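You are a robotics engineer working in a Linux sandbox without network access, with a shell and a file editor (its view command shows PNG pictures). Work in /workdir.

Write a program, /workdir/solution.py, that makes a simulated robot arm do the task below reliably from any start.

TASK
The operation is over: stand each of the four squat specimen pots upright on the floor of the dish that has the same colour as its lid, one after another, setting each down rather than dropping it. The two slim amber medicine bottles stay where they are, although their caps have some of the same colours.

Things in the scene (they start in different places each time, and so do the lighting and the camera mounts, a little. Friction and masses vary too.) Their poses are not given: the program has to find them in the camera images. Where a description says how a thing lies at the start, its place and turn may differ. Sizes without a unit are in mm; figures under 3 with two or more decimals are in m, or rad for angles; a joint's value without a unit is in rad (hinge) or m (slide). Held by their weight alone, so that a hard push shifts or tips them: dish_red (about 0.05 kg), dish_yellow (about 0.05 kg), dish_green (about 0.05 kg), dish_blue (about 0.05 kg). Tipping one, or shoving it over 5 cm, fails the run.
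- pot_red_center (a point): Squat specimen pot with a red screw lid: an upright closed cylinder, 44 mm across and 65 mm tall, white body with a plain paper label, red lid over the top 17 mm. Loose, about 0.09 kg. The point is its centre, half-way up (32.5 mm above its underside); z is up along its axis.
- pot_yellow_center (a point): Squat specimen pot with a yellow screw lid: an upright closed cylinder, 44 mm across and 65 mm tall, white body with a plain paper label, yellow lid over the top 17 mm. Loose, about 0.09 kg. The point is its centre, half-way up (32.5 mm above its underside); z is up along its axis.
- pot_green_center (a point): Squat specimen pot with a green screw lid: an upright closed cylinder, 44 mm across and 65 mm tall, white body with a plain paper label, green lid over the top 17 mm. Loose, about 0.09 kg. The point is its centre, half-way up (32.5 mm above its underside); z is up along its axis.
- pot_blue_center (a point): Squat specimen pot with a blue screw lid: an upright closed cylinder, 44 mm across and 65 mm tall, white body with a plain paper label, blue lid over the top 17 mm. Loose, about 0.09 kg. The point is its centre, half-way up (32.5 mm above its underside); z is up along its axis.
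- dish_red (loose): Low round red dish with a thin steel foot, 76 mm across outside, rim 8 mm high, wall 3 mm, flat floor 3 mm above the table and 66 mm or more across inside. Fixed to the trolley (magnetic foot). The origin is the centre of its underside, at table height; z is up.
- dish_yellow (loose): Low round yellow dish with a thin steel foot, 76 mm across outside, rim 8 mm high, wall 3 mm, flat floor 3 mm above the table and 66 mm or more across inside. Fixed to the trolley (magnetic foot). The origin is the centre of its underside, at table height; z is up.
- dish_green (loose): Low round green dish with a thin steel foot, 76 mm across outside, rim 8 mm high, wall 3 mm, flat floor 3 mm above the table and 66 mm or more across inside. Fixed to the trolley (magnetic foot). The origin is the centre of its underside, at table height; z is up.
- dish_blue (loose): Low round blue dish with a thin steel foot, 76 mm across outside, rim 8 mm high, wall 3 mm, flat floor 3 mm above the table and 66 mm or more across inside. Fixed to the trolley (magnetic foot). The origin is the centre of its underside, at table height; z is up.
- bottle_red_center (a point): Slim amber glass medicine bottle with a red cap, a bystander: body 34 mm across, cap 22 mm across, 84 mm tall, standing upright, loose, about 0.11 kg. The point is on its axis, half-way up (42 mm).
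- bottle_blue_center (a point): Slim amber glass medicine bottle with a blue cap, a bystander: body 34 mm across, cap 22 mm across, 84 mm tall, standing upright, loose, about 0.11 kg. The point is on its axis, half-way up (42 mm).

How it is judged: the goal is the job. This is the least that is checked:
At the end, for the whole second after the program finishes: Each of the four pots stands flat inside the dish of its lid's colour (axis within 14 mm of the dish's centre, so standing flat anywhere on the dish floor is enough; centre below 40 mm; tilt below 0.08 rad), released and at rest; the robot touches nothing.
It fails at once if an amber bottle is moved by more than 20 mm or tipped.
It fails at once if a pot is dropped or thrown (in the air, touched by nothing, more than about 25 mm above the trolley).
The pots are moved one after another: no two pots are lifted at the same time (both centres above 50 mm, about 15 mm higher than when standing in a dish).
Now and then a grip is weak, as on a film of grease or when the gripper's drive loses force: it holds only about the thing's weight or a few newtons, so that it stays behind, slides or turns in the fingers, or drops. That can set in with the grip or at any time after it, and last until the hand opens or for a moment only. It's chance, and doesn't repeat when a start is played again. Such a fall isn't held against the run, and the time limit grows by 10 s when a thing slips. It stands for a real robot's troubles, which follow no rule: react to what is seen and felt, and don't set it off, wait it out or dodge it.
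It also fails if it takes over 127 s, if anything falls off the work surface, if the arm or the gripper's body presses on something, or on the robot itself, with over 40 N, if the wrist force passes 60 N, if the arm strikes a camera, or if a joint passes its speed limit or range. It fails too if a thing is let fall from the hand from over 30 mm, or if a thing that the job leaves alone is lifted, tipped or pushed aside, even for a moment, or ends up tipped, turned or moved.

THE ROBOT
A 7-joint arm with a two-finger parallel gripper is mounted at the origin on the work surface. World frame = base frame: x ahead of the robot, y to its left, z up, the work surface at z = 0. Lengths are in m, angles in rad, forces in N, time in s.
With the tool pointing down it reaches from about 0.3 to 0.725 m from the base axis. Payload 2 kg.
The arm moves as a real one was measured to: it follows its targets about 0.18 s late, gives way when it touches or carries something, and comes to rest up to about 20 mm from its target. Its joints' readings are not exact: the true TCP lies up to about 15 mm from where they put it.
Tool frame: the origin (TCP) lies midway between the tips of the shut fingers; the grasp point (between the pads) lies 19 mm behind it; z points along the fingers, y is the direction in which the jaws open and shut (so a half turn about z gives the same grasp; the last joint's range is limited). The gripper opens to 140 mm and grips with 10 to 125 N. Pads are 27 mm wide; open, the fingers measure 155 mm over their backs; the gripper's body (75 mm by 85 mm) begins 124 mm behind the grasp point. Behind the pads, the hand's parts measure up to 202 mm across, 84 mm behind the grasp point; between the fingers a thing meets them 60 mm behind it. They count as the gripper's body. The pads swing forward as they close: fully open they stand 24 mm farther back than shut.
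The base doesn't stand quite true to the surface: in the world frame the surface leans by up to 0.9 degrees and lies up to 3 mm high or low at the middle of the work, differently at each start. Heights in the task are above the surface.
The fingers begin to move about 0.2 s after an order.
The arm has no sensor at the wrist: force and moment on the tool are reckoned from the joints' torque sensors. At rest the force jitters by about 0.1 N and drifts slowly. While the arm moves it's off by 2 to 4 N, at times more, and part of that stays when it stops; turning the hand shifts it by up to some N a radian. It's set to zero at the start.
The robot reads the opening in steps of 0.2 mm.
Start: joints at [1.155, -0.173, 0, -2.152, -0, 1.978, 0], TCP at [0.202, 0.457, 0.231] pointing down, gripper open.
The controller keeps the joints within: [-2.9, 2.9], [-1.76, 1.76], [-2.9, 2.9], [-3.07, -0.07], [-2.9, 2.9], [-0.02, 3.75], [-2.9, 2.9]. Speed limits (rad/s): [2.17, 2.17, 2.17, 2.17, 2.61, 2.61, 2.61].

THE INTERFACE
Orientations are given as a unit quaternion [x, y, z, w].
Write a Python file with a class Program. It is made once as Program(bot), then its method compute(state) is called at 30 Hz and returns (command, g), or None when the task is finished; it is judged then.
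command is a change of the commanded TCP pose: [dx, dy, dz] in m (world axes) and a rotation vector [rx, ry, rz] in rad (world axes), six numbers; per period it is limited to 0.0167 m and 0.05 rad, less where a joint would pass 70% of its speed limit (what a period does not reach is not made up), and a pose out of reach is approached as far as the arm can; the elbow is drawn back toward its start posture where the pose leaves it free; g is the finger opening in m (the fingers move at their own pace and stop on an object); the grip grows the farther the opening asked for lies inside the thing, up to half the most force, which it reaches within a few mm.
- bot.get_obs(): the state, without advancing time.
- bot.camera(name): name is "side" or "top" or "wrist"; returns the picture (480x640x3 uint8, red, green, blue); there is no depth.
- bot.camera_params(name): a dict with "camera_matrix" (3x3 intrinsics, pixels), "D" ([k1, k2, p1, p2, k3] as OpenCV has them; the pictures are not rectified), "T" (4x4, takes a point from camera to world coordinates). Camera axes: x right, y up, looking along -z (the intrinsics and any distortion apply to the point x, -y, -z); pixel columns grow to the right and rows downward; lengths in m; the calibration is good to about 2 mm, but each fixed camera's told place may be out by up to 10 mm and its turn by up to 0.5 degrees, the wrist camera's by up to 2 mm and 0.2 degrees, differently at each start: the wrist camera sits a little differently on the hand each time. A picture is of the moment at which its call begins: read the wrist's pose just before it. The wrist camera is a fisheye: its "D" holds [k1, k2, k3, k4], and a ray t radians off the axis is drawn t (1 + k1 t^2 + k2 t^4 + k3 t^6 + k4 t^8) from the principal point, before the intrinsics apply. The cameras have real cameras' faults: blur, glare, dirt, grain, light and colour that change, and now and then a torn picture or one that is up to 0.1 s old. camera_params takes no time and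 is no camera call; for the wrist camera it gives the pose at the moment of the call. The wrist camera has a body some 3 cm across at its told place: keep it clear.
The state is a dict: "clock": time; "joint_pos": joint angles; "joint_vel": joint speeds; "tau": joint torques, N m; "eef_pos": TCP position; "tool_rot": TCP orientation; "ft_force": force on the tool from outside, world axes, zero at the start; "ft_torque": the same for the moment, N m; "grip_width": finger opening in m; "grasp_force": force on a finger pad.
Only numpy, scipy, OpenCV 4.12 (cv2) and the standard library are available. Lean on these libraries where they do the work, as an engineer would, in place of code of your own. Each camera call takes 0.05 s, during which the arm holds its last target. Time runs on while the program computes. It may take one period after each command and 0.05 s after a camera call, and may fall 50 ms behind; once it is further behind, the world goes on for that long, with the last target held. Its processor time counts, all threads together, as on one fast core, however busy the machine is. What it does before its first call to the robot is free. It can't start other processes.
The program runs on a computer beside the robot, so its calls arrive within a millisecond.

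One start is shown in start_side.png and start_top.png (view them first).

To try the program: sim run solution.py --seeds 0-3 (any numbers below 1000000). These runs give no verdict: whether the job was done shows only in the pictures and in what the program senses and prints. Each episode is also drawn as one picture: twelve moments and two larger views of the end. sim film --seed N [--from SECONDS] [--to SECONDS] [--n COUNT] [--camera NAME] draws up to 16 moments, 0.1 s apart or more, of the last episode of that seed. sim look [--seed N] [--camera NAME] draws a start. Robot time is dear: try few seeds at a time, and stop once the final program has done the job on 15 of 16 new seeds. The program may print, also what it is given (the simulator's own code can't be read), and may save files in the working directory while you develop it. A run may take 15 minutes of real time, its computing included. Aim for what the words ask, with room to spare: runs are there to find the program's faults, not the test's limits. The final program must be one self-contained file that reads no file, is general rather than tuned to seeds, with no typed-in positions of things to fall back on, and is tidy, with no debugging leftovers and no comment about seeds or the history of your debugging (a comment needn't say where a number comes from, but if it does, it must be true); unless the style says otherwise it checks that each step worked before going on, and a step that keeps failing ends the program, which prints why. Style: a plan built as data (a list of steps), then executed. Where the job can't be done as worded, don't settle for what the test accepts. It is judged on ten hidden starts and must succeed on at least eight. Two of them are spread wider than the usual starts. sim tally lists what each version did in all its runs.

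View /workdir/start_side.png

View /workdir/start_top.png

```bash
cd /workdir; ls -la; sim --help; sim run --help; sim look --help; nproc; python3 -c "import cv2,scipy;print(cv2.__version__)"
```

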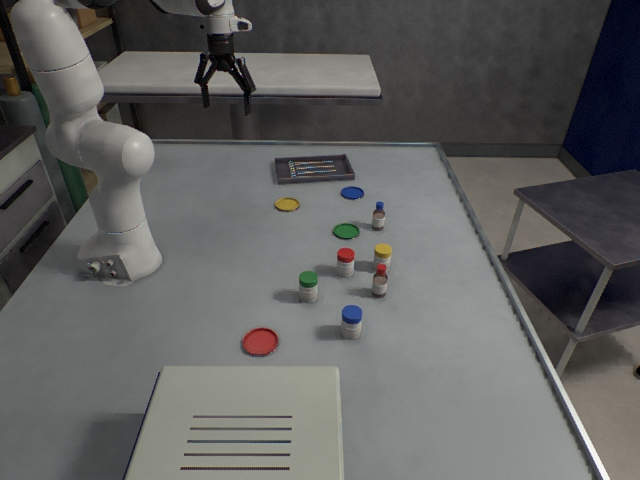

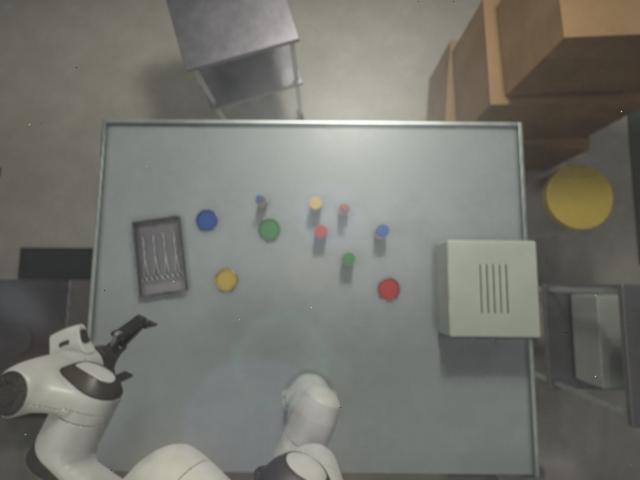

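```text
total 672
drwxr-xr-x  3 agent agent   4096 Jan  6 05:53 .
drwxr-xr-x 23 root  root    4096 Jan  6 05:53 ..
drwxr-xr-x  2 agent agent   4096 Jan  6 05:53 pics
-rw-r--r--  1 agent agent 386798 Jan  1  1970 start_side.png
-rw-r--r--  1 agent agent 282776 Jan  1  1970 start_top.png
usage: sim [-h] {run,look,film,tally} ...

positional arguments:
  {run,look,film,tally}

options:
  -h, --help            show this help message and exit
usage: sim run [-h] [--seeds SEEDS] [--film] program

positional arguments:
  program

options:
  -h, --help     show this help message and exit
  --seeds SEEDS
  --film
usage: sim look [-h] [--seed SEED] [--camera CAMERA]

options:
  -h, --help       show this help message and exit
  --seed SEED
  --camera CAMERA
4
4.12.0
```

```bash
cd /workdir; for s in 1 2 3 4 5 6 7 8; do sim look --seed $s --camera top; done; sim look --seed 1 --camera wrist; sim look --seed 1 --camera side; ls pics; sim film --help; sim tally
```

```text
picture: /workdir/pics/look_1.png
picture: /workdir/pics/look_2.png
picture: /workdir/pics/look_3.png
picture: /workdir/pics/look_4.png
picture: /workdir/pics/look_5.png
picture: /workdir/pics/look_6.png
picture: /workdir/pics/look_7.png
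picture: /workdir/pics/look_8.png
picture: /workdir/pics/look_9.png
picture: /workdir/pics/look_10.png
look_1.png
look_10.png
look_2.png
look_3.png
look_4.png
look_5.png
look_6.png
look_7.png
look_8.png
look_9.png
usage: sim film [-h] [--seed SEED] [--from START] [--to STOP] [--n N]
                [--camera CAMERA]

options:
  -h, --help       show this help message and exit
  --seed SEED
  --from START
  --to STOP
  --n N
  --camera CAMERA
no runs yet
```

```bash
cd /workdir; python3 -c "
import cv2,numpy as np
im=[cv2.imread(f'pics/look_{i}.png') for i in range(1,11)]
print([i.shape for i in im])
cv2.imwrite('m.png',np.vstack([np.hstack(im[0:3]),np.hstack(im[3:6]),np.hstack(im[6:9])]))"
```

View /workdir/m.png

```text
[(480, 640, 3), (480, 640, 3), (480, 640, 3), (480, 640, 3), (480, 640, 3), (480, 640, 3), (480, 640, 3), (480, 640, 3), (480, 640, 3), (480, 640, 3)]
```

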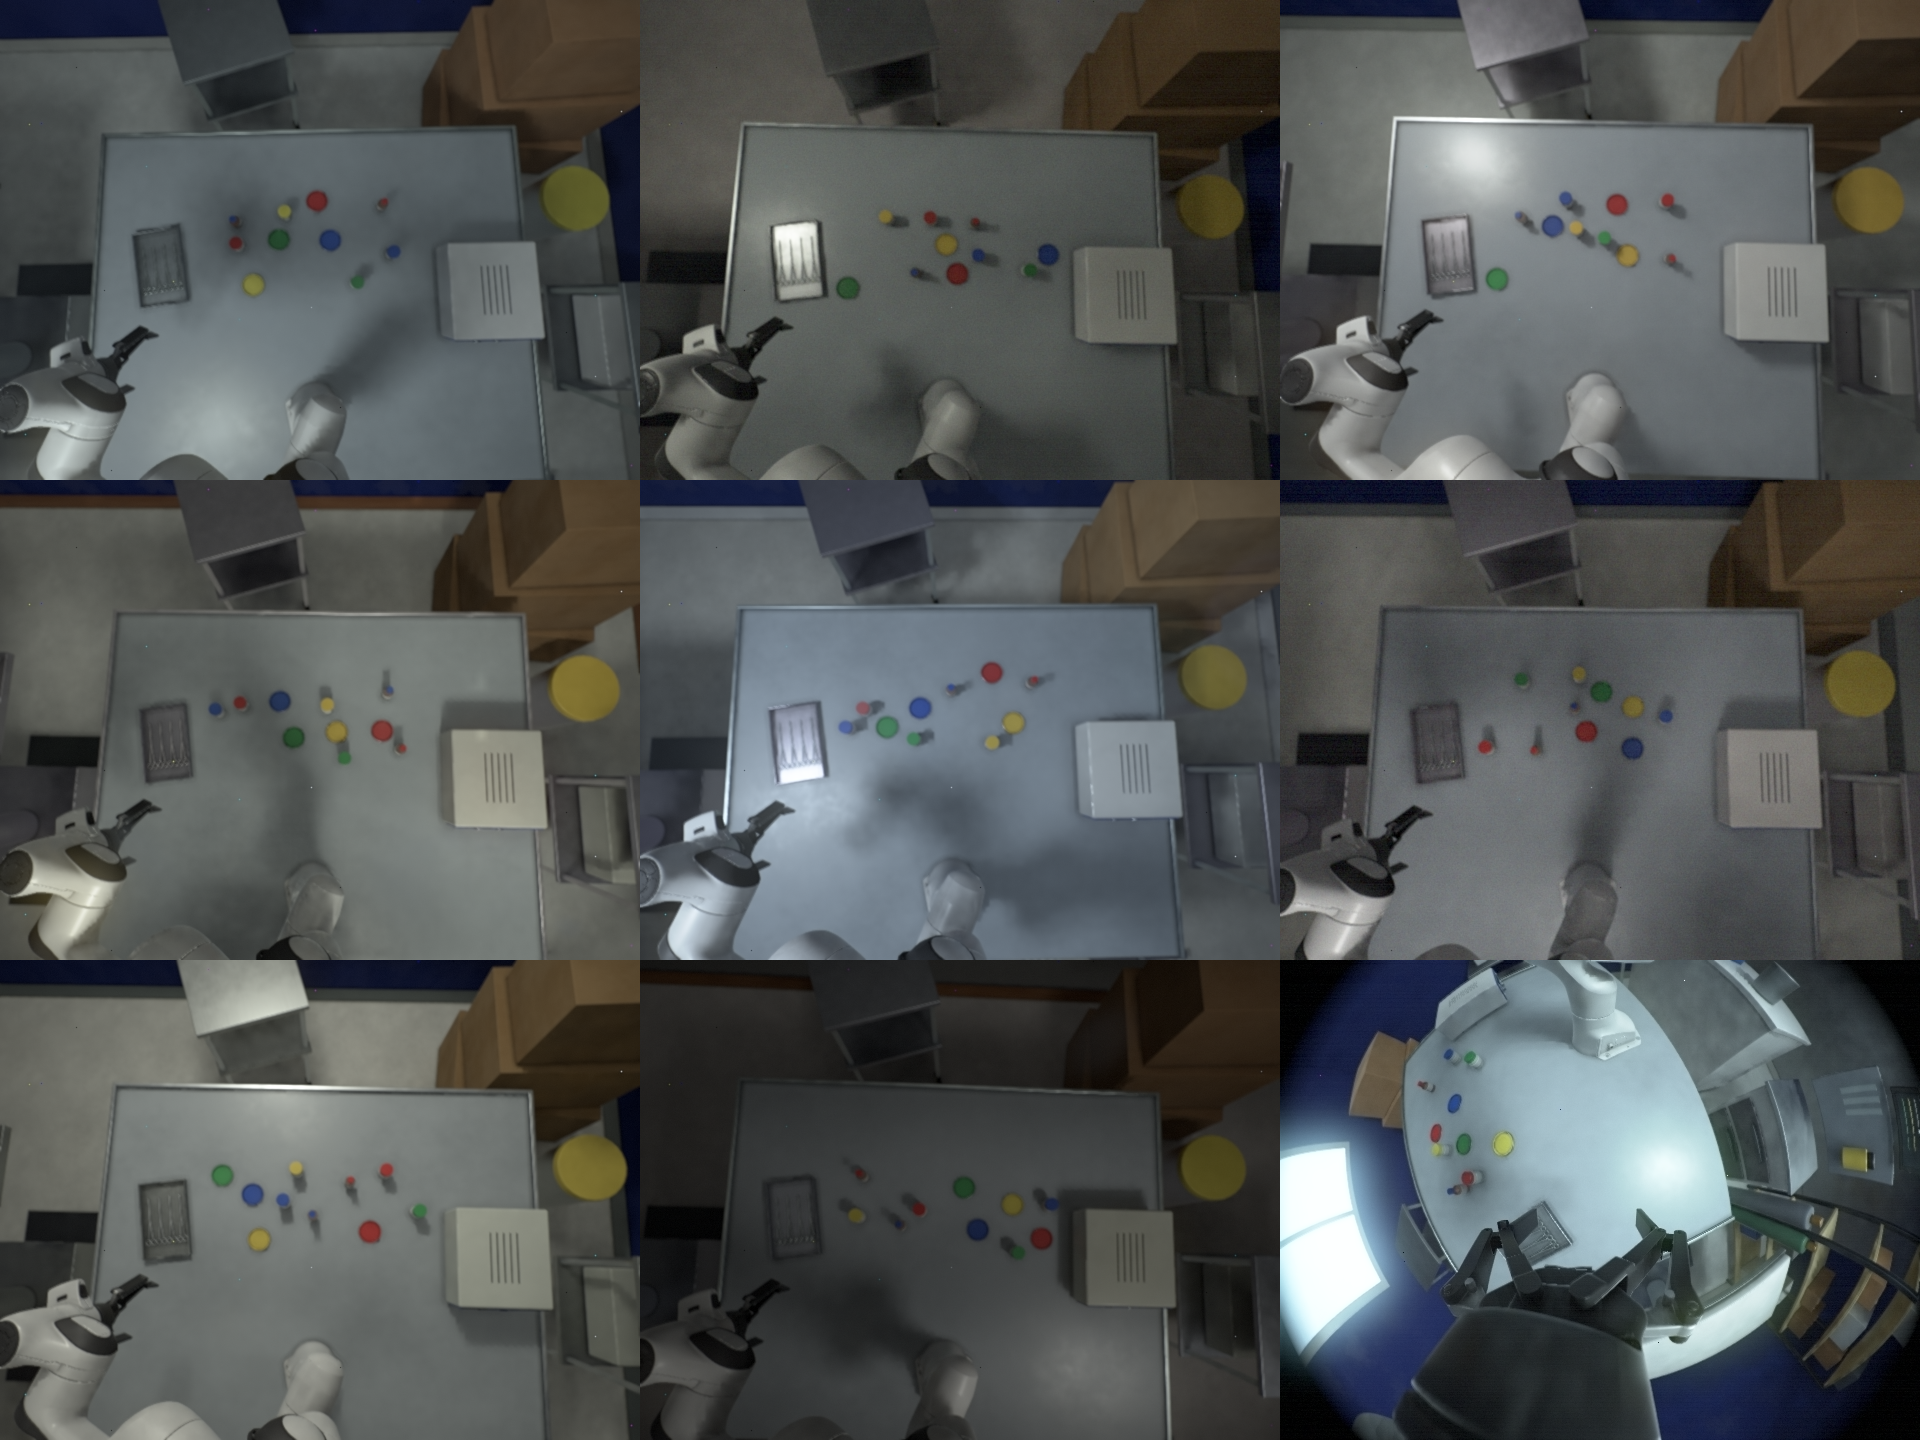

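```bash
cd /workdir; mkdir -p dev; cat > probe.py <<'E'
import numpy as np, cv2, pickle
from scipy.spatial.transform import Rotation as R
np.set_printoptions(precision=4,suppress=True,linewidth=150)
class Program:
    def __init__(s,bot):
        s.bot=bot; s.log=[]; s.pics=[]; s.gen=s.run(); s.g=0.14
    def snap(s,n):
        o=s.bot.get_obs(); p=s.bot.camera_params(n); im=s.bot.camera(n); s.pics.append((n,o,p,im))
    def move(s,p,yaw,T,hold=1.0):
        r=R.from_euler('z',yaw)*R.from_euler('x',np.pi)
        d=np.array(p)-s.p; w=(r*s.r.inv()).as_rotvec(); n=int(T*30)
        u=np.linspace(0,1,n+1); u=np.diff(10*u**3-15*u**4+6*u**5)
        for k in u:
            s.p=s.p+d*k
            yield np.r_[d*k,w*k]
        s.r=r
        for k in range(int(hold*30)): yield np.zeros(6)
        print('err',(s.st['eef_pos']-s.p)*1000,(R.from_quat(s.st['tool_rot'])*r.inv()).as_rotvec(),s.st['ft_force'],s.st['joint_pos'])
    def run(s):
        print(s.st)
        for n in('top','side','wrist'): print(n,s.bot.camera_params(n)); s.snap(n)
        s.p=np.array(s.st['eef_pos']); s.r=R.from_quat(s.st['tool_rot'])
        y0=(s.r*R.from_euler('x',np.pi).inv()).as_rotvec()[2]; print('yaw',y0)
        s.g=0.075
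        for p,y,T in [((0.45,0.2,0.22),y0,2),((0.5,0,0.2),y0-0.8,2),((0.5,-0.15,0.14),y0-1.57,2),((0.5,-0.14,0.14),y0-1.57,.5),((0.505,-0.14,0.14),y0-1.57,.5),((0.6,0.05,0.13),y0-1.57,1.5),((0.6,0.05,0.13),y0,1.5),((0.45,0.15,0.13),y0,1.5)]:
            yield from s.move(p,y,T); s.snap('wrist'); s.snap('top'); s.snap('side')
        for g in (0.044,0.0):
            s.g=g
            for k in range(30): yield np.zeros(6)
            s.snap('wrist')
        pickle.dump((s.log,s.pics),open('dev/probe.pkl','wb'))
    def compute(s,st):
        s.st=st
        c=next(s.gen,None)
        if c is None: return None
        s.log.append((st,s.p.copy(),s.g))
        return c,s.g
E
time sim run probe.py --seeds 1
```

```text
seed 1: ran (24.25 s)
  peaks (forces smoothed over 0.04 s; joint_speed as a share of its limit): {'wrist_N': 1.13, 'joint_speed': 0.57}
  printed:
    {'clock': 0.0, 'joint_pos': array([ 1.155 , -0.1719,  0.    , -2.1535,  0.    ,  1.9785, -0.    ]), 'joint_vel': array([-0.001 ,  0.0002,  0.0012,  0.0012,  0.0007,  0.0004,  0.0006]), 'tau': array([ -0.3229, -25.8198,  -0.4844,  24.2818,   0.6658,   2.6576,   0.0416]), 'eef_pos': array([0.2016, 0.4566, 0.2296]), 'tool_rot': array([ 0.8378,  0.5459, -0.0013,  0.0009]), 'ft_force': array([0., 0., 0.]), 'ft_torque': array([ 0.0064, -0.0146,  0.0043]), 'grasp_force': 0.0, 'grip_width': 0.139957}
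    top {'camera_matrix': array([[349.56  ,   0.    , 319.6867],
           [  0.    , 349.56  , 246.6867],
           [  0.    ,   0.    ,   1.    ]]), 'D': array([0., 0., 0., 0., 0.]), 'T': array([[-0.02  ,  0.9932, -0.1148,  0.3732],
           [-0.9998, -0.0204, -0.0025, -0.0196],
           [-0.0048,  0.1148,  0.9934,  1.2108],
           [ 0.    ,  0.    ,  0.    ,  1.    ]])}
    side {'camera_matrix': array([[462.02  ,   0.    , 323.1533],
           [  0.    , 462.16  , 241.6267],
           [  0.    ,   0.    ,   1.    ]]), 'D': array([ 0.0059, -0.0444, -0.0001, -0.0001,  0.03  ]), 'T': array([[ 0.9962,  0.0763, -0.0409,  0.4672],
           [-0.0784,  0.5954, -0.7996, -0.9403],
           [-0.0366,  0.7998,  0.5991,  0.7382],
           [ 0.    ,  0.    ,  0.    ,  1.    ]])}
    wrist {'camera_matrix': array([[152.5 ,   0.  , 320.5 ],
           [  0.  , 152.2 , 237.15],
           [  0.  ,   0.  ,   1.  ]]), 'D': array([ 0.1013, -0.0175,  0.    ,  0.    ]), 'T': array([[-0.9147, -0.3951, -0.0851,  0.155 ],
           [ 0.4042, -0.8941, -0.1932,  0.3992],
           [ 0.0002, -0.2111,  0.9775,  0.4542],
           [ 0.    ,  0.    ,  0.    ,  1.    ]])}
    yaw 1.1550010177726497
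    err [-7.3311 -3.825  -2.7417] [-0.0092  0.0004 -0.0147] [-1.0681  3.0618 -0.3487] [ 0.6809 -0.2144 -0.2434 -2.2229 -0.0656  2.0095 -0.6693]
    err [-8.9885 -1.1856 -2.2092] [-0.0061  0.0041  0.0185] [-5.2679  0.544   0.7777] [ 0.196  -0.175  -0.1863 -2.2366 -0.0435  2.06   -0.3404]
    err [-7.5982  0.6151 -0.4689] [-0.0078  0.0079  0.0229] [-7.242   2.6153  1.1788] [-0.1458 -0.0391 -0.1424 -2.2438 -0.019   2.1998  0.1152]
    err [-4.9146 -0.4026 -0.3316] [-0.0092  0.0079  0.0217] [-4.5088  2.0035 -0.0835] [-0.1862 -0.0391 -0.0835 -2.2438 -0.0176  2.1998  0.1341]
    err [-9.1945  0.7957 -0.7942] [-0.009   0.0072  0.0228] [-5.7952  0.2456 -0.0458] [-0.2123 -0.0379 -0.0552 -2.2438 -0.0157  2.2015  0.1341]
    err [-2.6622  2.295  -3.3202] [ 0.0073 -0.015   0.0157] [-7.145   2.3471 -0.6147] [ 0.0025  0.1997  0.086  -1.9762 -0.0135  2.1906  0.4937]
    err [-3.5452  4.3374 -3.1683] [ 0.0128 -0.0115 -0.1825] [-0.6801  1.6848  0.2461] [-0.018   0.1997  0.1089 -1.9759 -0.0135  2.1879 -0.8762]
    err [ 0.8581 -1.0376 -3.3846] [-0.0076  0.0143 -0.1403] [ 0.6818 -1.8087 -0.3861] [ 0.2017 -0.1261  0.1169 -2.3779  0.0167  2.2365 -0.7075]
seed 1 drawn, picture: /workdir/pics/film_1_1.png
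1 run

real	0m40.057s
user	0m0.048s
sys	0m0.008s
```

```bash
cd /workdir; cat > dev/v.py <<'E'
import pickle,cv2,numpy as np
from scipy.spatial.transform import Rotation as R
np.set_printoptions(precision=4,suppress=True,linewidth=150)
log,pics=pickle.load(open('dev/probe.pkl','rb'))
w=[p for p in pics if p[0]=='wrist']
for n,o,p,im in w:
    T=np.eye(4);T[:3,:3]=R.from_quat(o['tool_rot']).as_matrix();T[:3,3]=o['eef_pos']
    X=np.linalg.inv(T)@p['T'];print(X[:3].ravel(),o['grip_width'])
ims=[w[i][3][...,::-1] for i in (1,2,3,6,7,8,9,10,0)]
cv2.imwrite('m.png',np.vstack([np.hstack(ims[0:3]),np.hstack(ims[3:6]),np.hstack(ims[6:9])]))
try:
  import matplotlib; matplotlib.use('agg'); import matplotlib.pyplot as plt
  t=np.array([l[0]['clock'] for l in log]);e=np.array([l[0]['eef_pos'] for l in log]);c=np.array([l[1] for l in log]);f=np.array([l[0]['ft_force'] for l in log])
  fig,a=plt.subplots(4,figsize=(16,12));a[0].plot(t,e);a[0].plot(t,c,':');a[1].plot(t,(e-c)*1e3);a[1].set_ylim(-25,25);a[1].grid();a[2].plot(t,f);a[3].plot(t,[l[0]['grip_width'] for l in log]);plt.savefig('p.png')
except Exception as e: print(e)
E
python3 dev/v.py
```

View /workdir/m.png

View /workdir/pics/film_1_1.png

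```text
[ 0.0003 -0.9768 -0.2142 -0.072  -1.     -0.0003  0.0002 -0.0194 -0.0002  0.2142 -0.9768 -0.2244] 0.139957
[ 0.0003 -0.9768 -0.2142 -0.072  -1.     -0.0003  0.0002 -0.0194 -0.0002  0.2142 -0.9768 -0.2244] 0.075082
[ 0.0003 -0.9768 -0.2142 -0.072  -1.     -0.0003  0.0002 -0.0194 -0.0002  0.2142 -0.9768 -0.2244] 0.075082
[ 0.0003 -0.9768 -0.2142 -0.072  -1.     -0.0003  0.0002 -0.0194 -0.0002  0.2142 -0.9768 -0.2244] 0.075082
[ 0.0003 -0.9768 -0.2142 -0.072  -1.     -0.0003  0.0002 -0.0194 -0.0002  0.2142 -0.9768 -0.2244] 0.075082
[ 0.0003 -0.9768 -0.2142 -0.072  -1.     -0.0003  0.0002 -0.0194 -0.0002  0.2142 -0.9768 -0.2244] 0.075082
[ 0.0002 -0.9768 -0.2142 -0.072  -1.     -0.0003  0.0002 -0.0194 -0.0002  0.2142 -0.9768 -0.2244] 0.075082
[ 0.0002 -0.9768 -0.2142 -0.072  -1.     -0.0003  0.0002 -0.0194 -0.0002  0.2142 -0.9768 -0.2244] 0.075082
[ 0.0003 -0.9768 -0.2142 -0.072  -1.     -0.0003  0.0002 -0.0194 -0.0002  0.2142 -0.9768 -0.2244] 0.075082
[ 0.0003 -0.9768 -0.2142 -0.072  -1.     -0.0003  0.0002 -0.0194 -0.0002  0.2142 -0.9768 -0.2244] 0.043942
[ 0.0003 -0.9768 -0.2142 -0.072  -1.     -0.0003  0.0002 -0.0194 -0.0002  0.2142 -0.9768 -0.2244] 0.0
No module named 'matplotlib'
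```

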